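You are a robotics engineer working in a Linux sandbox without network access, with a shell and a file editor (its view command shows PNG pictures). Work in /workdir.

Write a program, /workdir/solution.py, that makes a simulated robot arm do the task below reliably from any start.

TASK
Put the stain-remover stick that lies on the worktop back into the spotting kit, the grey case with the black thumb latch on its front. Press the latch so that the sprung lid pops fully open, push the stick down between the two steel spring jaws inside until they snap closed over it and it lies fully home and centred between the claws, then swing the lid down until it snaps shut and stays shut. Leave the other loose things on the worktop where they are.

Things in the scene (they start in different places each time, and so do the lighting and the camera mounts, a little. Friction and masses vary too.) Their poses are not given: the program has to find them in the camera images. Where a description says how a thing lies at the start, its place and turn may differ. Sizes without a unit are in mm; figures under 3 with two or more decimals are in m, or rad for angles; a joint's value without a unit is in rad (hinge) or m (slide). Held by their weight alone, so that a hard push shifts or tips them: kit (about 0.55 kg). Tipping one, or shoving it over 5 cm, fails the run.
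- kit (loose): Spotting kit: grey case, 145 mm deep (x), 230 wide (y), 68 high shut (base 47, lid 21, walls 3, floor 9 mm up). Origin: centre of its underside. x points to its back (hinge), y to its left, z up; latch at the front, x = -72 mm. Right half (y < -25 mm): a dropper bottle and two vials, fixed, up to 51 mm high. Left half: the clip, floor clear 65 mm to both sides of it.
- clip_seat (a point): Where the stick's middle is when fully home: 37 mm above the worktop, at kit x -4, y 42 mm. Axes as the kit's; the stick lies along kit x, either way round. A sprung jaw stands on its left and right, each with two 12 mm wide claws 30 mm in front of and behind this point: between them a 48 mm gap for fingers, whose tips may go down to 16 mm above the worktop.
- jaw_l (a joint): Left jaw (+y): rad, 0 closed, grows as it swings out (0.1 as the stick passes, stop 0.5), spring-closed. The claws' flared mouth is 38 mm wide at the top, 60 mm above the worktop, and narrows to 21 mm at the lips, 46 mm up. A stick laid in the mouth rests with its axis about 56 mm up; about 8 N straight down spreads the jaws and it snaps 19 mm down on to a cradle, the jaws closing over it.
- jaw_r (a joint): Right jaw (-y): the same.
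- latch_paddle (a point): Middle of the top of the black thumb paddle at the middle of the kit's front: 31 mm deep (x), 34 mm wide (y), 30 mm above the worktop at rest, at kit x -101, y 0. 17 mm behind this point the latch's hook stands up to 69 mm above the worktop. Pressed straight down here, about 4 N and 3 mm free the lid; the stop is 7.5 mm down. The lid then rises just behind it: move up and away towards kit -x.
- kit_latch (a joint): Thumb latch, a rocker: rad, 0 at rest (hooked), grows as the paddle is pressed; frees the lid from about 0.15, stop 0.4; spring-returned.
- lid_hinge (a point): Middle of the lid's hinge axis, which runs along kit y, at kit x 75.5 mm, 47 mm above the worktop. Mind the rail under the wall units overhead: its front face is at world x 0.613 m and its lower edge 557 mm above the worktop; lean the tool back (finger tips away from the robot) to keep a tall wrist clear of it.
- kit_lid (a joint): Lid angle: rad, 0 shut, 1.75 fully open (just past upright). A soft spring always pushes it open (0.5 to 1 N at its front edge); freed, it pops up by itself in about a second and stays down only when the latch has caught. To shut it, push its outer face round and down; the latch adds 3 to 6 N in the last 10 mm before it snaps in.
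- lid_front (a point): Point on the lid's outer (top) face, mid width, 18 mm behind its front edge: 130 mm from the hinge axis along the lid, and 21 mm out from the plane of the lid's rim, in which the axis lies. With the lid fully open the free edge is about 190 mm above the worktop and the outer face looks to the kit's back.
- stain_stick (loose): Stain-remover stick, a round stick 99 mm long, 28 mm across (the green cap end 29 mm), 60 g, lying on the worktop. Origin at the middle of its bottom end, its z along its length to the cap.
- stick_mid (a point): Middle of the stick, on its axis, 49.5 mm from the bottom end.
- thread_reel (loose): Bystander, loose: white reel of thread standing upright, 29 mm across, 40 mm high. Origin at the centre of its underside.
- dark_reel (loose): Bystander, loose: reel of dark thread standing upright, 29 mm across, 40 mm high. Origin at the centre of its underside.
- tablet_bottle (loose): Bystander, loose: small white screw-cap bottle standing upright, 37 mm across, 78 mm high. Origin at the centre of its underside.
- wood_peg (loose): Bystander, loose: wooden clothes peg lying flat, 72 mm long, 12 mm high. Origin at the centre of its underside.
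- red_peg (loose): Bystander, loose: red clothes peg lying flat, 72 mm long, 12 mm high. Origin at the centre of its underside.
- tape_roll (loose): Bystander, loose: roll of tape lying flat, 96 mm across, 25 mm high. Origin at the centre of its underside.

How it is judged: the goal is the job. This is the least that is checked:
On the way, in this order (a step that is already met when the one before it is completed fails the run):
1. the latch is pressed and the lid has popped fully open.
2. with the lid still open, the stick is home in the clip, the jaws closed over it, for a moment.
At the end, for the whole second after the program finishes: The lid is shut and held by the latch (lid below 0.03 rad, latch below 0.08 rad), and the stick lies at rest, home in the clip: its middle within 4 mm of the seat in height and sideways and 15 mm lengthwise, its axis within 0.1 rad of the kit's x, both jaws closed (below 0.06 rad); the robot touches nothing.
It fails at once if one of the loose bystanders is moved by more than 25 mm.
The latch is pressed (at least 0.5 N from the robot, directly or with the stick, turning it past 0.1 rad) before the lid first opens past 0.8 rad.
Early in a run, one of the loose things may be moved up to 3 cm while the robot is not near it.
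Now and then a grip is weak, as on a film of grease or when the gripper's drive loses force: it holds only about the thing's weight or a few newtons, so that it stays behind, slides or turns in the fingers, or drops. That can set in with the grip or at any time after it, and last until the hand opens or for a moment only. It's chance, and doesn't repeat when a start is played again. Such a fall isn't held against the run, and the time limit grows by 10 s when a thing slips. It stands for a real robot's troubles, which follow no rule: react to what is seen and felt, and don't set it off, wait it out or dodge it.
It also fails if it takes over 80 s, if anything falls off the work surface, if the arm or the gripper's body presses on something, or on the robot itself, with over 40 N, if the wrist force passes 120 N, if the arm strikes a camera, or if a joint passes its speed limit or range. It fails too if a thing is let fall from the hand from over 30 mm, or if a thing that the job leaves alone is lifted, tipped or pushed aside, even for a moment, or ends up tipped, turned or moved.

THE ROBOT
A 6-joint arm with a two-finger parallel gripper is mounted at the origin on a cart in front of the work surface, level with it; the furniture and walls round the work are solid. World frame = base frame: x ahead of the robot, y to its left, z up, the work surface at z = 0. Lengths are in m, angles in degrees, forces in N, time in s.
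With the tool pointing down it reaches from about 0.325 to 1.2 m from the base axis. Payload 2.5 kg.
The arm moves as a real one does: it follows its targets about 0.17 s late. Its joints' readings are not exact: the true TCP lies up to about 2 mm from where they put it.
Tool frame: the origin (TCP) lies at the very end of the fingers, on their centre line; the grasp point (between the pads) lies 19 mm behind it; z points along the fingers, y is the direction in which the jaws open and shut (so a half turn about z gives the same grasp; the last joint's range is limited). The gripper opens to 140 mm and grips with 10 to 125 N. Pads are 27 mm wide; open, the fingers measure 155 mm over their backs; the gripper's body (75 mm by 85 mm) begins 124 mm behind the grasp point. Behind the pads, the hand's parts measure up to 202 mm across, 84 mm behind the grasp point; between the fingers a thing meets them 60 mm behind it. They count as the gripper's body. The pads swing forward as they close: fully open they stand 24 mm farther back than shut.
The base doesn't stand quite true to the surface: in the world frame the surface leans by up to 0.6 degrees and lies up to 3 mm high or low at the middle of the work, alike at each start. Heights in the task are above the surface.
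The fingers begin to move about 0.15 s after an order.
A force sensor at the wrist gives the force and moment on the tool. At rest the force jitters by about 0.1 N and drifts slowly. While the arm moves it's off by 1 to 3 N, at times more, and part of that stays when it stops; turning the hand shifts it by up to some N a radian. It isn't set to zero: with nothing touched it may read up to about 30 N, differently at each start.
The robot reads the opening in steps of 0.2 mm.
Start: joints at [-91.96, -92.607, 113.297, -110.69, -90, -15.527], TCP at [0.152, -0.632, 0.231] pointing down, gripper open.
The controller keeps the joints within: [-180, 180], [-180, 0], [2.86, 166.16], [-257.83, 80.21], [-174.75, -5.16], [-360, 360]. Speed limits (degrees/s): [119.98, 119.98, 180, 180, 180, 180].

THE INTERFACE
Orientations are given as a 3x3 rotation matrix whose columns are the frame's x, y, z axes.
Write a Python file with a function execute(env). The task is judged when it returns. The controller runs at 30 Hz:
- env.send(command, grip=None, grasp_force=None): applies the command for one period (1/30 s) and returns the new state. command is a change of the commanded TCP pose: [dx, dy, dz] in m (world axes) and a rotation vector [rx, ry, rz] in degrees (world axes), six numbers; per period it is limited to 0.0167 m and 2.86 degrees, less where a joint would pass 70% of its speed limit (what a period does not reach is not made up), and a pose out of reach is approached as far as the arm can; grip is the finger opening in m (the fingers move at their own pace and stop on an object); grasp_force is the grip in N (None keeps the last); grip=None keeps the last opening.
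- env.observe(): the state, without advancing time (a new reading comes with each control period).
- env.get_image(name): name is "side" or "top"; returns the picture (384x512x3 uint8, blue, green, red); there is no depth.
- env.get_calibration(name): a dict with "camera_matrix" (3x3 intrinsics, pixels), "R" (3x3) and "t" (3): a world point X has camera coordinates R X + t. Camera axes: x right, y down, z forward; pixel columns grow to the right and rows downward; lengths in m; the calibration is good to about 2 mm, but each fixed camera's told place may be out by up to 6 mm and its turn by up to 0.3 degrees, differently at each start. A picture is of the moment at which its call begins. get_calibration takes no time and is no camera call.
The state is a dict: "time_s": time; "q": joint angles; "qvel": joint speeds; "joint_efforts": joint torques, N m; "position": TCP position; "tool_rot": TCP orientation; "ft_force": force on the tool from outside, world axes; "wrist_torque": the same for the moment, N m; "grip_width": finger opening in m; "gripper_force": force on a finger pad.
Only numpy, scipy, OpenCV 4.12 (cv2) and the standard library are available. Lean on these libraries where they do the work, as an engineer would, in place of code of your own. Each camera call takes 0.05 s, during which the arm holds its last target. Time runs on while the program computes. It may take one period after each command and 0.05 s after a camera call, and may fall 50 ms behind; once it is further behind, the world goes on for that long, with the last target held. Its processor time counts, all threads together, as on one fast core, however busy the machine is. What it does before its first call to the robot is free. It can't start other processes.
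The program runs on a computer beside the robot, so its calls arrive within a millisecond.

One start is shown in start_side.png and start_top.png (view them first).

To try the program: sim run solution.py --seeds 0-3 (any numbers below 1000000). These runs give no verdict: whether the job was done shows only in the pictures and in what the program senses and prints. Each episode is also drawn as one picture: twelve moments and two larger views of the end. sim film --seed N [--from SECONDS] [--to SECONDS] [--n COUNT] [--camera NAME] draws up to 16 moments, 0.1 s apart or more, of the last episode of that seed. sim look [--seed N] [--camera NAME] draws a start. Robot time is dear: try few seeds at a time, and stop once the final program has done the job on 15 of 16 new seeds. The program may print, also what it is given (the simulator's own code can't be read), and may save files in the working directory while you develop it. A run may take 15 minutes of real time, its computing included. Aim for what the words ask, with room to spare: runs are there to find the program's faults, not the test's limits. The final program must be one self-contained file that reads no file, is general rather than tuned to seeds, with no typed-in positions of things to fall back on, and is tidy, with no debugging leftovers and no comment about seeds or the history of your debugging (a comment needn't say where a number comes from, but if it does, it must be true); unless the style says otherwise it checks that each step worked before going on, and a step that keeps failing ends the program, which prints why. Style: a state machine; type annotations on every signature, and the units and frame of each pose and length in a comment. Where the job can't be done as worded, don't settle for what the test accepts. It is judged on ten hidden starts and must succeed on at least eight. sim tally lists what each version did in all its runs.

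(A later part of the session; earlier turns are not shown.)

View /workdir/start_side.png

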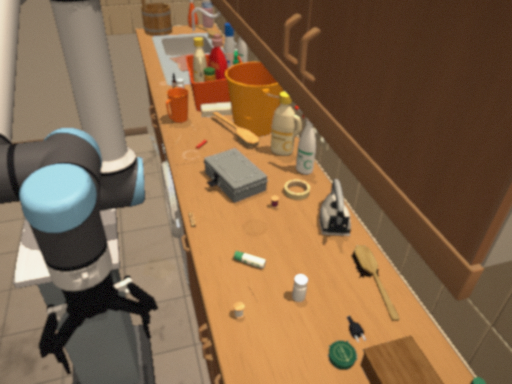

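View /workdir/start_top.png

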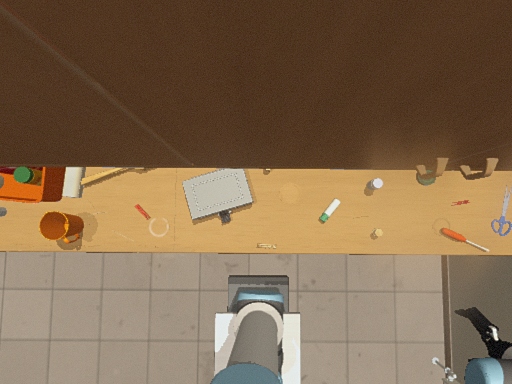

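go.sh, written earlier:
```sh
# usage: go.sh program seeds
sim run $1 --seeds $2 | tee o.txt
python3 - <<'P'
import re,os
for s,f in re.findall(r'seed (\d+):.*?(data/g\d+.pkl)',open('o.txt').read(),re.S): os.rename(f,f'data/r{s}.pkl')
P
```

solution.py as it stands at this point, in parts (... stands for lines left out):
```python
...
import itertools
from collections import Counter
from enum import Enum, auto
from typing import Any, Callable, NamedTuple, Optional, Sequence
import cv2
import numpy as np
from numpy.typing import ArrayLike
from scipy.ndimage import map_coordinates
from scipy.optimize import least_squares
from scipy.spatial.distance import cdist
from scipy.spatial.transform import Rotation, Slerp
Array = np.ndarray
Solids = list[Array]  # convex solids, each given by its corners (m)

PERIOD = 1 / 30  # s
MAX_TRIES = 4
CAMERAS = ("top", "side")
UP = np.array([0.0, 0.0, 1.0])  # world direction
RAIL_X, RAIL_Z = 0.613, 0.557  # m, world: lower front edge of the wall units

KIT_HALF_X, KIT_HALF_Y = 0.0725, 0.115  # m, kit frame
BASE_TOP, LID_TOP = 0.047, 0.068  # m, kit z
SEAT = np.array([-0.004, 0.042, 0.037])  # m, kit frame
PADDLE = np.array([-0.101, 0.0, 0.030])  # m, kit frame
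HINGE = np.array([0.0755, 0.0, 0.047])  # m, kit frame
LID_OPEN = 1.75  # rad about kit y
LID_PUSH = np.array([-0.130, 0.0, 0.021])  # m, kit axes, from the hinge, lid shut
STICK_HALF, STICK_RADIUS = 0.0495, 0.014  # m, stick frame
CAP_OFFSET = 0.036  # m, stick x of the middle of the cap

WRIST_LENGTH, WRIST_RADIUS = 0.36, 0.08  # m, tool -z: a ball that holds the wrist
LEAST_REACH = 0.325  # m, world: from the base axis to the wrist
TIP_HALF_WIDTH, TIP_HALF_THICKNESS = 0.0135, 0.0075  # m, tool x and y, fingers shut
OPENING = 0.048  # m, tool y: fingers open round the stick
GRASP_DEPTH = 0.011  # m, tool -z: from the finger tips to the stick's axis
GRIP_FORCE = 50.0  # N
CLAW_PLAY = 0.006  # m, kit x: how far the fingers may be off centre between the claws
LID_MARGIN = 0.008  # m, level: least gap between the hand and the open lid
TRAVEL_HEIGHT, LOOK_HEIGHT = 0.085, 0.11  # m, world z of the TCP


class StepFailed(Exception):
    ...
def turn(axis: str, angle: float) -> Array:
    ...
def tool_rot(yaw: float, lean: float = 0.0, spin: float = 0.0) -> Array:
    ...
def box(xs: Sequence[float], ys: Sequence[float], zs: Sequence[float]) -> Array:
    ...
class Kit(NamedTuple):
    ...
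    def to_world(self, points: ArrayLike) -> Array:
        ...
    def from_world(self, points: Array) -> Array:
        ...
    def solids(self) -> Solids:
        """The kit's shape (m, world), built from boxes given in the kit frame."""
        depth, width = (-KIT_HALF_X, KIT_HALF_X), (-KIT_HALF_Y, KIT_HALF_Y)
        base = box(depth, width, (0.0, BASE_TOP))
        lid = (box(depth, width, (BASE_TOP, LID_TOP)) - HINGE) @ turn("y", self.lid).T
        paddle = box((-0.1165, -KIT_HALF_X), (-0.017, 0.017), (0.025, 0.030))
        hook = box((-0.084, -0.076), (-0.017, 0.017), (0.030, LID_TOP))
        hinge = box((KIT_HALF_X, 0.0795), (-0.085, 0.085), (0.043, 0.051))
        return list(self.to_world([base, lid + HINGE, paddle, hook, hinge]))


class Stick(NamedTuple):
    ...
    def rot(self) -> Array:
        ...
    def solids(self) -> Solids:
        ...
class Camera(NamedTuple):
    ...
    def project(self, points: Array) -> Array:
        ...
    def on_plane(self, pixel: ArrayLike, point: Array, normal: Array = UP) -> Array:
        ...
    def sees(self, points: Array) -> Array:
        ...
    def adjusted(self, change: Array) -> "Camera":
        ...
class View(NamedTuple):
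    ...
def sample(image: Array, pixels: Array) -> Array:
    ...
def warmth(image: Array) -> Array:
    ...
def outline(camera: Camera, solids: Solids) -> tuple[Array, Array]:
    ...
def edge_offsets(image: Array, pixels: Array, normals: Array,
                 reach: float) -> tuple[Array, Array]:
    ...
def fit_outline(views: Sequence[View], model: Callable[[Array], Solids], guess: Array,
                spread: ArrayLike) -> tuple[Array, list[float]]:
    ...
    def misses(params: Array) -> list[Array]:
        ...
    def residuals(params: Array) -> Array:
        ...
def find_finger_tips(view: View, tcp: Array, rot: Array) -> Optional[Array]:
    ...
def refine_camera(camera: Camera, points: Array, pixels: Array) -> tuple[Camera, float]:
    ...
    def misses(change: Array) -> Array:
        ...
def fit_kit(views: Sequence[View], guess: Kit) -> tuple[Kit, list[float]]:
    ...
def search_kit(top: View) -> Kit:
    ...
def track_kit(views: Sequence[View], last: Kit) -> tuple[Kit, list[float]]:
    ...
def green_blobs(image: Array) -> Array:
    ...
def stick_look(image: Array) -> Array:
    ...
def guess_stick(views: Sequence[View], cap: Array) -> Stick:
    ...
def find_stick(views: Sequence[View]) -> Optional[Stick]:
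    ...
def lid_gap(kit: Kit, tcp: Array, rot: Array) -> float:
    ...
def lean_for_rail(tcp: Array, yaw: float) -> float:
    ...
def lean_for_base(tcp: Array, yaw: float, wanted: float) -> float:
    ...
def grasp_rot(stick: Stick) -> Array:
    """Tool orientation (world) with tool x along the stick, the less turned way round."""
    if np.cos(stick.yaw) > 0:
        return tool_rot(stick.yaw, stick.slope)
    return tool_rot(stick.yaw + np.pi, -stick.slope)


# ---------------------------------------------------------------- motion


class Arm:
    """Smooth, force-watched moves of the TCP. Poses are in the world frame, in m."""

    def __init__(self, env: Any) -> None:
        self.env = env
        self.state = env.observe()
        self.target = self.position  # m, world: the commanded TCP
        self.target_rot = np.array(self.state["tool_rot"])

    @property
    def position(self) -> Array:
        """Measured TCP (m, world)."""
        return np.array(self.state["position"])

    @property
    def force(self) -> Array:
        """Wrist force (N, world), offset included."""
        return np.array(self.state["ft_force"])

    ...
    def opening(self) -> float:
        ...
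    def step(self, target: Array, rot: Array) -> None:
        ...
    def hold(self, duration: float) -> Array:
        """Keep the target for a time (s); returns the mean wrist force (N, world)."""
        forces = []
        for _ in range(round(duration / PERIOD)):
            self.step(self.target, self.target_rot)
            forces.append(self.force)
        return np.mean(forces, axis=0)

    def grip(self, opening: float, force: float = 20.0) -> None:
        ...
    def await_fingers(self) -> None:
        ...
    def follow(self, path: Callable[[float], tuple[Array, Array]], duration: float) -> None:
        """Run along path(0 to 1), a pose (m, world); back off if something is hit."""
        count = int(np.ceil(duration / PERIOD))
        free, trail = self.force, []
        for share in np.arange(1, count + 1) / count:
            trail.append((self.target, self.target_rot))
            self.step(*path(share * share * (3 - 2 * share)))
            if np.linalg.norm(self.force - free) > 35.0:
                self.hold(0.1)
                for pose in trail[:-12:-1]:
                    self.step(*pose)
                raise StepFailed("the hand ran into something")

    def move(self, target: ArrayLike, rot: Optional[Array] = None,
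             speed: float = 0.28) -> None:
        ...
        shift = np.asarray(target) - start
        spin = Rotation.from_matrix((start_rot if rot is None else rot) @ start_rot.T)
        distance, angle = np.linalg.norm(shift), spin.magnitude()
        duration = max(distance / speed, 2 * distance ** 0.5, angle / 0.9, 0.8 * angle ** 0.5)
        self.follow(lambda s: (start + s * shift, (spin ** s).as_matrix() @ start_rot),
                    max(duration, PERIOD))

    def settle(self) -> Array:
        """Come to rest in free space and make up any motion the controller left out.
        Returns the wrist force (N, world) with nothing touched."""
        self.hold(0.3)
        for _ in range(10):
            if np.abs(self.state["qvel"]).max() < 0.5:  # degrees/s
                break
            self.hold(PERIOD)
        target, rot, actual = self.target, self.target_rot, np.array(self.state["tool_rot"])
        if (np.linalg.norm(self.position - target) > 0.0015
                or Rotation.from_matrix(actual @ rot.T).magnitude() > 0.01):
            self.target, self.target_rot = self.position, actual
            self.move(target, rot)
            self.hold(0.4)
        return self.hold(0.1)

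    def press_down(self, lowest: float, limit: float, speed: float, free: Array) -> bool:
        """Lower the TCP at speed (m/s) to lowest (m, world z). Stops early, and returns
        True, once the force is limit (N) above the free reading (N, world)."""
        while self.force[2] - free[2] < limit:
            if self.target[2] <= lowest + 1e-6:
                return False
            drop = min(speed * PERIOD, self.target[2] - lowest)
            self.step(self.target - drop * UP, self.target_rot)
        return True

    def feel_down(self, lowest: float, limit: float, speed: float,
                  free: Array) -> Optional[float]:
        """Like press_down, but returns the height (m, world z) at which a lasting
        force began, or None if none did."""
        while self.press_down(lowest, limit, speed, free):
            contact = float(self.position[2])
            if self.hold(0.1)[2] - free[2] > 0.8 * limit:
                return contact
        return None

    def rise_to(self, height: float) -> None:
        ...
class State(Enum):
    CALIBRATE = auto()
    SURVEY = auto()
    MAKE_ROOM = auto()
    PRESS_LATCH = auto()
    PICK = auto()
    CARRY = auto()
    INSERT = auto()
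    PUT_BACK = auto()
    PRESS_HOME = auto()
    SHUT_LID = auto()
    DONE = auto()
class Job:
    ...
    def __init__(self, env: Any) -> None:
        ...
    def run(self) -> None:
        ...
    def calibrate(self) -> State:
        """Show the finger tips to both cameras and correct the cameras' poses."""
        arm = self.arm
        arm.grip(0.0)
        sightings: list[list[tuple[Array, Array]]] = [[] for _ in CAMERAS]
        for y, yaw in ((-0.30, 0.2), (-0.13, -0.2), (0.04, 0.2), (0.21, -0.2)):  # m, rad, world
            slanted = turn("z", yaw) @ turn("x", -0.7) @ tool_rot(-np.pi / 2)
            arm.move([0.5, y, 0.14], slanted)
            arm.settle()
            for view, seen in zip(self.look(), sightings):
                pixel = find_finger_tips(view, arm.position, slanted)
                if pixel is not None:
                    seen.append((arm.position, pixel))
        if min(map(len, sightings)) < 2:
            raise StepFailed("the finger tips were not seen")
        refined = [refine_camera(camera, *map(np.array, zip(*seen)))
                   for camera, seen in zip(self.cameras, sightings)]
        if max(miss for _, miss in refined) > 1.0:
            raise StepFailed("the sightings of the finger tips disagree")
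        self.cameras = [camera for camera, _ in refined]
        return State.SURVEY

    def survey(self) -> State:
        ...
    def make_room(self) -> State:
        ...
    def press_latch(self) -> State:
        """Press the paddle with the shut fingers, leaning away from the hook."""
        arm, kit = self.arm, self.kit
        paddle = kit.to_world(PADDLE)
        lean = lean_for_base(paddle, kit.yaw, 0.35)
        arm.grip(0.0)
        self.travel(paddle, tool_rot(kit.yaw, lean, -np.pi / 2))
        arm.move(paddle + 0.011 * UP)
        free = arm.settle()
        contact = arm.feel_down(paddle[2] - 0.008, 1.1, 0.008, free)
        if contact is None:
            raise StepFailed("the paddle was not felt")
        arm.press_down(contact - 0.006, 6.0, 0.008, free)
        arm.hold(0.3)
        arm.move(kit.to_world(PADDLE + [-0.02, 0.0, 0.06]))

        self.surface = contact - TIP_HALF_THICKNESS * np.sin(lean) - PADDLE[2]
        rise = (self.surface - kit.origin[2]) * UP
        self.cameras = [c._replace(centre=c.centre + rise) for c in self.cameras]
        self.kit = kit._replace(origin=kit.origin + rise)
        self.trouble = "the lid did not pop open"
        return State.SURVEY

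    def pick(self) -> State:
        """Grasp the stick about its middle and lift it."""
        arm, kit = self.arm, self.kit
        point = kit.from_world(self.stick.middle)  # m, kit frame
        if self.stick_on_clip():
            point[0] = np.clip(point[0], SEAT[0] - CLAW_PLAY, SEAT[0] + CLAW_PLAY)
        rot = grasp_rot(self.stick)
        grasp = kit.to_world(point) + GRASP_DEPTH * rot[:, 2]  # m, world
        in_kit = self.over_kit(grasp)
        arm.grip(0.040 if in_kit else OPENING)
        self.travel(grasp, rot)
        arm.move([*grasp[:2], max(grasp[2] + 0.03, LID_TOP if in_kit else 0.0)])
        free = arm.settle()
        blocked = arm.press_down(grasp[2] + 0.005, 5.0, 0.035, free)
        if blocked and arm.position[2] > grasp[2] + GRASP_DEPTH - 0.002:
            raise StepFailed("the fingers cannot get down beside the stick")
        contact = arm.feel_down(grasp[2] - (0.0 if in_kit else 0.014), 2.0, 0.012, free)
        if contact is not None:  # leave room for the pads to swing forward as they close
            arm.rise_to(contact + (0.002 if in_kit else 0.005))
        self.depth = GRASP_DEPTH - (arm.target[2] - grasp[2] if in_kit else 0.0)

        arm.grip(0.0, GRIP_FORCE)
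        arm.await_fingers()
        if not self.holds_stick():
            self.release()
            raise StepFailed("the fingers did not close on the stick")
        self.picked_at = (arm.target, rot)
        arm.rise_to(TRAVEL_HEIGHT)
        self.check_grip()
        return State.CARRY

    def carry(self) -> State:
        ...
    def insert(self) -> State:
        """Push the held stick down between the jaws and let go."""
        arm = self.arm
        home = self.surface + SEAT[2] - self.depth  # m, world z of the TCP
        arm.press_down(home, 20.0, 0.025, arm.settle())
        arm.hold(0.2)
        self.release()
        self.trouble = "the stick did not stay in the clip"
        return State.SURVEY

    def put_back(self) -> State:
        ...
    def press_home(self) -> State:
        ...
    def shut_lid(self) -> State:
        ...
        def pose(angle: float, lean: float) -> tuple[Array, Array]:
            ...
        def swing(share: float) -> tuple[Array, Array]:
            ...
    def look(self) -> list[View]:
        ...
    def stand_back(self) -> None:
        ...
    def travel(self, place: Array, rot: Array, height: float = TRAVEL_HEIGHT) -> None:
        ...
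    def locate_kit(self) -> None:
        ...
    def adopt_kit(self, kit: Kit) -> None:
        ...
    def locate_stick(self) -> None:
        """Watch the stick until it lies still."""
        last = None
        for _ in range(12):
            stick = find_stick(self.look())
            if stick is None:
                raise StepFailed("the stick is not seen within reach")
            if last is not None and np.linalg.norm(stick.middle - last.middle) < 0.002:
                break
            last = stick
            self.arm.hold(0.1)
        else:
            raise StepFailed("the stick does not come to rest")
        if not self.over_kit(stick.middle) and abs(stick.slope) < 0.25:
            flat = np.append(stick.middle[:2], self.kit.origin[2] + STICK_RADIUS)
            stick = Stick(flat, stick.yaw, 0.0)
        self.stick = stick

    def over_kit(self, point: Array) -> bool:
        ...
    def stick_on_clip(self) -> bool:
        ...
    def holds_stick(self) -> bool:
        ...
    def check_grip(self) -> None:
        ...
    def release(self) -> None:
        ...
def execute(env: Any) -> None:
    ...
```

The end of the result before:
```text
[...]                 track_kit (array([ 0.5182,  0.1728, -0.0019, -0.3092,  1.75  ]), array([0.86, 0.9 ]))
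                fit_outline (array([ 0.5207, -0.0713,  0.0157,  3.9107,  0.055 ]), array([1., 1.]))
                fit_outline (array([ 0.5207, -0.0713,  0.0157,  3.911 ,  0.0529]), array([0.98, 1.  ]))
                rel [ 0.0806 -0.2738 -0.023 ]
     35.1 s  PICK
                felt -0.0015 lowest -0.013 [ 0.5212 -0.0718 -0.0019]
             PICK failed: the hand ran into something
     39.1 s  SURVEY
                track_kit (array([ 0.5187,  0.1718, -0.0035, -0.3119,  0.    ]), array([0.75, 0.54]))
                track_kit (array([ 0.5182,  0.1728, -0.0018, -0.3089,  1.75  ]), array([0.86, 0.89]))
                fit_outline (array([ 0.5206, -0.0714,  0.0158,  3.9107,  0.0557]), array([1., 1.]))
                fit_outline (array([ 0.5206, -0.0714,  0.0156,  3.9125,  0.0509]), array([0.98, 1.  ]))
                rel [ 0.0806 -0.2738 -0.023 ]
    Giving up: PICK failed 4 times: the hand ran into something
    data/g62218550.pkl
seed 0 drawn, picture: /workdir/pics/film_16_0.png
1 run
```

```bash
cd /workdir; cat > ed.py <<'E'
def sub(a,b,f='solution.py'):
    t=open(f).read();assert t.count(a)==1,(t.count(a),a);open(f,'w').write(t.replace(a,b))
E
python3 - <<'E'
from ed import sub
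sub('''        blocked = arm.press_down(grasp[2] + 0.005, 5.0, 0.035, free)
        if blocked and arm.position[2] > grasp[2] + GRASP_DEPTH - 0.002:
            raise StepFailed("the fingers cannot get down beside the stick")
        contact = arm.feel_down(grasp[2] - (0.0 if in_kit else 0.014), 2.0, 0.012, free)
        if contact is not None:  # leave room for the pads to swing forward as they close
            arm.rise_to(contact + (0.002 if in_kit else 0.005))
        self.depth = GRASP_DEPTH - (arm.target[2] - grasp[2] if in_kit else 0.0)
''','''        if arm.press_down(grasp[2], 4.0, 0.03, free):
            arm.rise_to(arm.position[2] + 0.003)  # the pads swing forward as they close
        self.depth = GRASP_DEPTH - (arm.target[2] - grasp[2])
        if self.depth < 0.001:
            raise StepFailed("the fingers cannot get down beside the stick")
''')
sub('GRASP_DEPTH = 0.011','GRASP_DEPTH = 0.0095')
sub('''            flat = np.append(stick.middle[:2], self.kit.origin[2] + STICK_RADIUS)
            stick = Stick(flat, stick.yaw, 0.0)
''','''            level = self.kit.origin[2] + STICK_RADIUS  # m, world z
            leeway = 0.001 + WORKTOP_LEAN * np.linalg.norm(stick.middle - self.kit.origin)
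            height = np.clip(stick.middle[2], level - leeway, level + leeway)
            stick = Stick(np.append(stick.middle[:2], height), stick.yaw, 0.0)
''')
sub('''\nKIT_HALF_X, KIT''','''WORKTOP_LEAN = 0.0105  # rad, world: at most\n\nKIT_HALF_X, KIT''')
sub('''        free, trail = self.force, []
''','''        limit, trail = np.linalg.norm(self.load) + 25.0, []  # N
''')
sub('np.linalg.norm(self.force - free) > 35.0','np.linalg.norm(self.load) > limit')
sub('''    def force(self) -> Array:
        """Wrist force (N, world), offset included."""
        return np.array(self.state["ft_force"])''','''    def load(self) -> Array:
        """Force on the tool (N, world), less the sensor's offset."""
        return self.state["ft_force"] - self.tare''')
sub('''        self.target_rot = np.array(self.state["tool_rot"])
''','''        self.target_rot = np.array(self.state["tool_rot"])
        self.tare = np.array(self.state["ft_force"])  # N, world
''')
sub('returns the mean wrist force (N','returns the mean load (N')
sub('forces.append(self.force)','forces.append(self.load)')
sub('''    def settle(self) -> Array:
        """Come to rest in free space and make up any motion the controller left out.
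        Returns the wrist force (N, world) with nothing touched."""''','''    def settle(self) -> None:
        """Come to rest in free space, make up any motion that the controller left out
        and zero the force sensor."""''')
sub('        return self.hold(0.1)\n','        self.tare = self.tare + self.hold(0.1)\n')
sub('speed: float, free: Array) -> bool','speed: float) -> bool')
sub('once the force is limit (N) above the free reading (N, world).','once the upward load reaches limit (N).')
sub('self.force[2] - free[2] < limit','self.load[2] < limit')
sub('''speed: float,
                  free: Array) -> Optional''','speed: float) -> Optional')
sub('self.hold(0.1)[2] - free[2]','self.hold(0.1)[2]')
sub('        arm.press_down(home, 20.0, 0.025, arm.settle())','        arm.settle()\n        arm.press_down(home, 20.0, 0.025)')
t=open('solution.py').read().replace('free = arm.settle()','arm.settle()').replace(', free)',')');open('solution.py','w').write(t)
E
cat > tr.py <<'E'
import pickle,sys,numpy as np
log,shots,ex=pickle.load(open(f'data/r{sys.argv[1]}.pkl','rb'));a,b,k=map(float,sys.argv[2:5])
L=[(s,p) for s,p in log if a<=s['time_s']<=b];f0=L[0][0]['ft_force']
np.set_printoptions(suppress=True)
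for s,p in L[::int(k)]:print(round(s['time_s'],2),round(p[2],4),s['position'].round(4),(s['ft_force']-f0).round(1),round(s['grip_width'],4),round(s['gripper_force'],1))
E
cat solution.py parts/rec.py > dev.py; sh go.sh dev.py 0
```

```text
seed 0: ran (41.67 s, 0.27 s of it while the program computed)
  peaks (forces smoothed over 0.04 s; joint_speed as a share of its limit): {'wrist_N': 65.94, 'joint_speed': 0.63}
  printed:
      0.0 s  CALIBRATE
                refine_camera ([[-0.3, -0.8], [-0.4, -1.2], [-0.5, -1.1], [-0.6, -1.4]], 0.14)
                refine_camera ([[-1.3, -0.7], [-0.9, -0.5], [-1.2, -0.8]], 0.18)
      6.7 s  SURVEY
                track_kit (array([ 0.52  ,  0.1729, -0.0044, -0.3046,  0.    ]), array([0.94, 0.93]))
                track_kit (array([ 0.517 ,  0.174 , -0.007 , -0.3083,  1.75  ]), array([0.43, 0.29]))
                fit_outline (array([ 0.5206, -0.0714,  0.0135,  3.9107,  0.0573]), array([1., 1.]))
                fit_outline (array([ 0.5207, -0.0714,  0.0134,  3.9112,  0.0596]), array([1., 1.]))
                rel [ 0.0779 -0.2748 -0.0194]
      8.6 s  PRESS_LATCH
                felt 0.0305 lowest 0.0176 [0.4237 0.2031 0.0298]
     12.9 s  SURVEY
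                track_kit (array([ 0.5188,  0.1719, -0.0036, -0.3124,  0.    ]), array([0.74, 0.57]))
                track_kit (array([ 0.5183,  0.1729, -0.0019, -0.3088,  1.75  ]), array([0.86, 0.91]))
                fit_outline (array([ 0.5207, -0.0713,  0.0155,  3.9118,  0.052 ]), array([1., 1.]))
                fit_outline (array([ 0.5206, -0.0714,  0.0159,  3.9112,  0.0625]), array([1., 1.]))
                rel [ 0.0805 -0.274  -0.0194]
     15.7 s  PICK
     20.2 s  CARRY
                track_kit (array([ 0.518 ,  0.1727, -0.002 , -0.307 ,  1.75  ]), array([0.83, 0.56]))
     23.1 s  INSERT
                tcp-seat [0.0005 0.     0.0225] 0.024732
     25.6 s  SURVEY
                track_kit (array([ 0.5204,  0.1711, -0.0036, -0.3226,  0.    ]), array([0.73, 0.57]))
                track_kit (array([ 0.5195,  0.1722, -0.0019, -0.3203,  1.75  ]), array([0.87, 0.91]))
                fit_outline (array([0.5303, 0.2155, 0.0358, 2.8273, 0.0204]), array([0.78, 0.91]))
                fit_outline (array([0.5303, 0.2156, 0.036 , 2.8317, 0.0266]), array([0.81, 0.91]))
                rel [0.0006 0.0026 0.001 ]
     27.9 s  PRESS_HOME
                felt 0.0501 lowest 0.045 [0.5295 0.2135 0.0499]
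     31.0 s  SHUT_LID
     38.8 s  SURVEY
                track_kit (array([ 0.523 ,  0.172 , -0.002 , -0.3211,  0.    ]), array([0.95, 0.95]))
                track_kit (array([ 0.5202,  0.1731, -0.0048, -0.324 ,  1.75  ]), array([0.43, 0.31]))
    Done: the stick is home and the lid is latched.
    data/g62218550.pkl
seed 0 drawn, picture: /workdir/pics/film_17_0.png
1 run
```

View /workdir/pics/film_17_0.png

```bash
cd /workdir; python3 tr.py 0 17.8 20.4 4; echo; python3 tr.py 0 23.4 25.6 2; echo; python3 tr.py 0 29.6 31 2; echo; python3 tr.py 0 32.5 38.8 4
```

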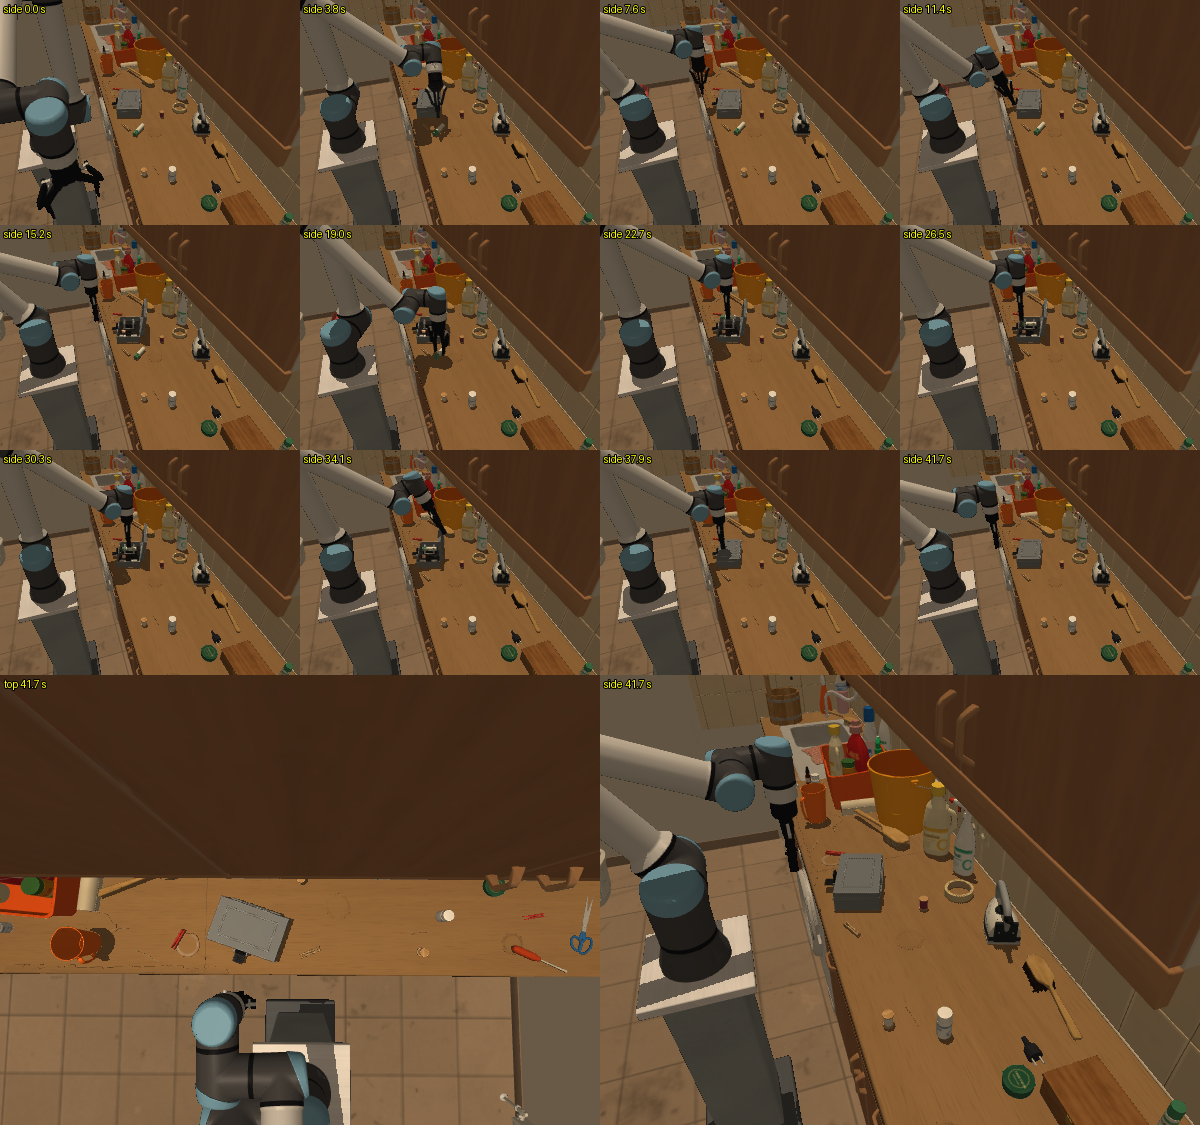

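```text
17.81 0.036 [ 0.5205 -0.0714  0.0376] [0. 0. 0.] 0.0481 0.0
17.94 0.036 [ 0.5206 -0.0714  0.0364] [0.  0.2 0.4] 0.0481 0.0
18.07 0.036 [ 0.5206 -0.0714  0.0361] [0.1 0.2 0.4] 0.0481 0.0
18.21 0.033 [ 0.5207 -0.0715  0.0359] [-0.2 -0.   0.5] 0.0481 0.0
18.34 0.029 [ 0.5207 -0.0714  0.0335] [-0.  -0.   0.7] 0.0481 0.0
18.48 0.025 [ 0.5207 -0.0714  0.0299] [0.1 0.1 0.1] 0.0481 0.0
18.61 0.021 [ 0.5206 -0.0714  0.0259] [-0.1  0.5  0.2] 0.0481 0.0
18.74 0.017 [ 0.5206 -0.0714  0.022 ] [-0.1 -0.1  0.8] 0.0481 0.0
18.88 0.013 [ 0.5207 -0.0714  0.018 ] [0.  0.5 0.2] 0.0481 0.0
19.01 0.009 [ 0.5206 -0.0714  0.014 ] [-0.1 -0.3 -0. ] 0.0481 0.0
19.14 0.006 [ 0.5206 -0.0714  0.0099] [-0.3 -0.2  0.5] 0.0481 0.0
19.27 0.006 [ 0.5206 -0.0714  0.007 ] [-0.3  0.1  0.1] 0.0456 0.0
19.41 0.006 [ 0.5211 -0.0717  0.0067] [-2.1  0.5  9.9] 0.0247 48.7
19.54 0.006 [ 0.5212 -0.0717  0.0066] [-4.   1.2 14.7] 0.0247 49.1
19.68 0.0091 [ 0.5212 -0.0717  0.0067] [-3.5  1.1 13.1] 0.0247 49.0
19.81 0.0286 [ 0.5204 -0.0713  0.01  ] [-0.1 -0.  -2.1] 0.0247 48.8
19.94 0.0559 [ 0.5204 -0.0713  0.0258] [-0.5 -0.5 -1.6] 0.0247 48.8
20.07 0.0785 [ 0.5208 -0.0715  0.05  ] [ 0.6  0.1 -1.2] 0.0247 48.8
20.31 0.085 [ 0.5211 -0.0716  0.0808] [0.2 0.5 0.3] 0.0247 48.8

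23.41 0.0575 [0.5276 0.2139 0.0578] [0. 0. 0.] 0.0247 48.8
23.48 0.0575 [0.5276 0.2139 0.0576] [ 0.  -0.1  0. ] 0.0247 48.8
23.54 0.0575 [0.5277 0.2139 0.0575] [0.  0.2 0.1] 0.0247 48.8
23.61 0.0566 [0.5277 0.2139 0.0575] [ 0.1  0.  -0. ] 0.0247 48.8
23.68 0.055 [0.5277 0.2139 0.0573] [-0.4 -0.   0.4] 0.0247 48.8
23.74 0.0533 [0.5278 0.2139 0.0566] [-0.   0.1  0.3] 0.0247 48.8
23.81 0.0516 [0.5278 0.2139 0.0554] [0.4 0.1 0.1] 0.0247 48.8
23.88 0.05 [0.5277 0.2139 0.0539] [ 0.1 -0.   0.3] 0.0247 48.8
23.94 0.0483 [0.5277 0.2139 0.0523] [ 0.6 -0.1  0.2] 0.0247 48.8
24.01 0.0466 [0.5277 0.2139 0.0506] [-0.2  0.1  0.1] 0.0247 48.8
24.07 0.045 [0.5278 0.214  0.0491] [0.  4.6 6. ] 0.0247 49.4
24.14 0.0433 [0.5283 0.2142 0.0478] [-1.   1.4 11.1] 0.0247 49.6
24.21 0.0416 [0.5285 0.214  0.0463] [-0.3  0.3 10. ] 0.0247 49.5
24.27 0.04 [0.5285 0.214  0.0447] [0.4 0.2 8.3] 0.0247 49.4
24.34 0.0383 [0.5284 0.214  0.0429] [ 0.2 -0.   7. ] 0.0247 49.2
24.41 0.0366 [0.5283 0.214  0.0412] [0.2 0.3 5.2] 0.0247 49.1
24.48 0.035 [0.5281 0.214  0.0394] [-0.1  0.2  3.9] 0.0247 49.0
24.54 0.0333 [0.528  0.214  0.0376] [0.1 0.3 2.9] 0.0247 48.9
24.61 0.0316 [0.5279 0.214  0.0359] [0.6 0.5 1.7] 0.0247 48.8
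24.68 0.03 [0.5278 0.214  0.0341] [-0.   0.7  0.5] 0.0247 48.7
24.74 0.0283 [0.5277 0.214  0.0324] [-0.4  0.1 -0.6] 0.0247 48.8
24.81 0.0266 [0.5276 0.2139 0.0306] [-0.4  0.7 -1.4] 0.0247 48.8
24.88 0.0255 [0.5277 0.214  0.029 ] [-3.3  5.4 12.7] 0.0247 50.1
24.94 0.0255 [0.5285 0.2143 0.0284] [-15.5   2.2  45.1] 0.0247 52.9
25.01 0.0255 [0.5293 0.2143 0.0282] [-19.2   0.1  56. ] 0.0247 53.9
25.07 0.0255 [0.5297 0.2143 0.0282] [-20.7  -0.4  60.7] 0.0247 54.4
25.14 0.0255 [0.5299 0.2143 0.0281] [-21.4  -0.8  62.6] 0.0247 54.6
25.21 0.0255 [0.5301 0.2143 0.0281] [-21.6  -0.7  63.4] 0.0247 54.7
25.27 0.0255 [0.5293 0.2141 0.0272] [-0.4 -0.4  0.4] 0.0348 0.0
25.34 0.0255 [0.528  0.214  0.0259] [-0.6 -0.1  0.5] 0.0474 0.0
25.41 0.0255 [0.5278 0.2139 0.0256] [-0.   0.2  0.6] 0.0481 0.0
25.48 0.0255 [0.5278 0.2139 0.0255] [0.2 0.1 0.6] 0.0481 0.0
25.54 0.0255 [0.5278 0.2139 0.0255] [0.1 0.  0.8] 0.0481 0.0

29.61 0.058 [0.5288 0.2133 0.0582] [0. 0. 0.] 0.0 0.0
29.68 0.058 [0.5289 0.2133 0.0581] [-0.  -0.3  0.1] 0.0 0.0
29.74 0.058 [0.5289 0.2133 0.058 ] [ 0.2 -0.2  0.2] 0.0 0.0
29.81 0.0566 [0.5289 0.2133 0.058 ] [ 0.1 -0.1  0.5] 0.0 0.0
29.88 0.0553 [0.5289 0.2133 0.0576] [ 0.2 -0.1  0.3] 0.0 0.0
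29.94 0.054 [0.529  0.2133 0.0568] [0.2 0.  0.2] 0.0 0.0
30.01 0.0526 [0.5289 0.2133 0.0557] [ 0.2 -0.2  0.1] 0.0 0.0
30.07 0.0517 [0.5289 0.2133 0.0545] [ 0.2 -0.4  0.4] 0.0 0.0
30.14 0.0512 [0.5289 0.2133 0.0533] [-0.1 -0.3  0.6] 0.0 0.0
30.21 0.0506 [0.5289 0.2133 0.0523] [ 0.1 -0.5  0.3] 0.0 0.0
30.27 0.0501 [0.5289 0.2133 0.0516] [ 0.3 -0.2  0.3] 0.0 0.0
30.34 0.0496 [0.5289 0.2133 0.051 ] [ 0.2 -0.3  0.1] 0.0 0.0
30.41 0.049 [0.5289 0.2133 0.0504] [ 0.6 -0.5  1.4] 0.0 0.7
30.48 0.0485 [0.5291 0.2134 0.0501] [-6.3  0.2 15.4] 0.0 7.7
30.54 0.0485 [0.5294 0.2134 0.05  ] [-9.2 -0.5 24.8] 0.0 12.3
30.61 0.0492 [0.5297 0.2135 0.0499] [-10.6  -0.7  28.5] 0.0 14.3
30.68 0.0542 [0.5297 0.2135 0.05  ] [-7.9 -0.8 21.8] 0.0 10.9
30.74 0.0622 [0.5292 0.2133 0.0509] [-0.5  0.2 -0.9] -0.0 0.0
30.81 0.0713 [0.5287 0.2133 0.0543] [-0.3 -0.2 -0.8] -0.0 0.0
30.88 0.0793 [0.5287 0.2133 0.0605] [-0.4 -0.  -0.2] -0.0 0.0
30.94 0.0843 [0.5289 0.2133 0.068 ] [-0.1 -0.9  1.7] -0.0 0.0

32.51 0.2145 [0.6364 0.1335 0.2195] [0. 0. 0.] -0.0 0.0
32.64 0.1959 [0.6444 0.1309 0.2145] [-1.3 -0.4  1. ] -0.0 0.0
32.77 0.1744 [0.6532 0.128  0.1991] [-0.9 -0.   1. ] -0.0 0.0
32.91 0.1613 [0.6629 0.1247 0.1795] [-0.3 -0.6 -1.3] -0.0 0.0
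33.04 0.1611 [0.6692 0.1225 0.1658] [-0.5 -0.3 -1.8] -0.0 0.0
33.17 0.1627 [0.6707 0.122  0.162 ] [-0.5 -0.2 -0.6] -0.0 0.0
33.31 0.1654 [0.6691 0.1225 0.1627] [-0.7  0.1 -0.7] -0.0 0.0
33.44 0.1688 [0.6653 0.1238 0.165 ] [-0.8 -0.4 -0.4] -0.0 0.0
33.58 0.1726 [0.6598 0.1256 0.1682] [ 0.1 -0.4 -0.6] 0.0 0.2
33.71 0.1762 [0.6524 0.1281 0.1718] [-0.3 -0.1 -0.4] 0.0 0.2
33.84 0.1793 [0.6434 0.1311 0.1754] [ 0.6 -0.6 -0.3] 0.0 0.2
33.98 0.1814 [0.633  0.1346 0.1786] [-0.6 -0.7 -0.1] 0.0 0.2
34.11 0.1823 [0.6212 0.1385 0.1809] [-0.2 -0.4 -0. ] 0.0 0.2
34.24 0.1816 [0.6083 0.1428 0.1819] [-0.5 -0.7 -0.7] 0.0 0.2
34.38 0.179 [0.5948 0.1473 0.1815] [-0.9 -0.5  0.4] 0.0 0.2
34.51 0.1747 [0.5808 0.1519 0.1794] [-0.4  0.3  0.2] 0.0 0.3
34.64 0.1686 [0.5669 0.1565 0.1755] [-0.8  0.1 -0.2] -0.0 0.3
34.77 0.1609 [0.5534 0.161  0.1697] [0.1 0.7 0.5] -0.0 0.3
34.91 0.1519 [0.5407 0.1652 0.1624] [-1.5  0.7  0.1] -0.0 0.3
35.04 0.1419 [0.529  0.1691 0.1537] [-0.2 -0.1 -0.6] -0.0 0.3
35.17 0.1315 [0.5187 0.1725 0.1441] [-0.5 -0.9  0.5] 0.0 0.3
35.31 0.1211 [0.5097 0.1755 0.1338] [-1.6 -0.3  1.8] -0.0 0.3
35.44 0.1111 [0.5023 0.1779 0.1234] [-1.3 -1.   0.3] -0.0 0.3
35.58 0.102 [0.4964 0.1799 0.1134] [ 0.2 -1.   0.4] -0.0 0.2
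35.71 0.0942 [0.4919 0.1813 0.1043] [-1.1  0.   0.3] -0.0 0.2
35.84 0.0881 [0.4886 0.1825 0.0962] [-0.7  0.7  0.2] -0.0 0.2
35.98 0.0839 [0.4863 0.1832 0.0898] [-0.6 -0.5  0.7] -0.0 0.2
36.11 0.0821 [0.4849 0.1837 0.0853] [-1.1 -0.3  0.7] -0.0 0.2
36.24 0.082 [0.4842 0.1839 0.0829] [-1.  -0.3  0.4] -0.0 0.2
36.38 0.082 [0.484  0.184  0.0823] [-1.  -0.2  0.7] 0.0 0.2
36.51 0.082 [0.4839 0.184  0.0821] [-0.9 -0.3  0.7] 0.0 0.2
36.64 0.0808 [0.484 0.184 0.082] [-1.1 -0.3  0.7] 0.0 0.2
36.77 0.0792 [0.4838 0.184  0.081 ] [-2.1  0.4  1.3] -0.0 0.3
36.91 0.0776 [0.4838 0.1841 0.0795] [-1.6  0.1  0.9] -0.0 0.3
37.04 0.076 [0.4838 0.184  0.078 ] [-1.8 -0.3  0.9] -0.0 0.3
37.17 0.0744 [0.4838 0.1841 0.0764] [-3.5  0.2  2.9] -0.0 1.1
37.31 0.0728 [0.4837 0.1841 0.0747] [-3.9  0.4  3.4] -0.0 1.4
37.44 0.0712 [0.4837 0.1841 0.0732] [-4.2  0.6  3.6] -0.0 1.6
37.58 0.0696 [0.4837 0.1841 0.0716] [-3.8  0.6  2.9] -0.0 1.3
37.71 0.068 [0.4838 0.184  0.07  ] [-1.3 -0.2  0.5] -0.0 0.0
37.84 0.0664 [0.4838 0.184  0.0684] [-1.5 -0.1  0.6] -0.0 0.0
37.98 0.0648 [0.4838 0.1841 0.0668] [-3.6  0.3  3.6] 0.0 1.6
38.11 0.0632 [0.4838 0.1841 0.0653] [-5.8  0.6  8.5] 0.0 4.0
38.24 0.063 [0.484  0.1841 0.064 ] [-7.   0.5 12.5] 0.0 6.1
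38.38 0.0637 [0.4841 0.1842 0.0636] [-7.3  0.6 13.7] 0.0 6.8
38.51 0.0767 [0.4841 0.1841 0.0652] [-1.  -0.3  6. ] 0.0 3.2
38.64 0.0963 [0.4837 0.184  0.0751] [-1.9  0.5 -0.6] 0.0 0.0
38.77 0.1093 [0.4839 0.184  0.092 ] [-0.4  0.4  0.8] 0.0 0.0
```

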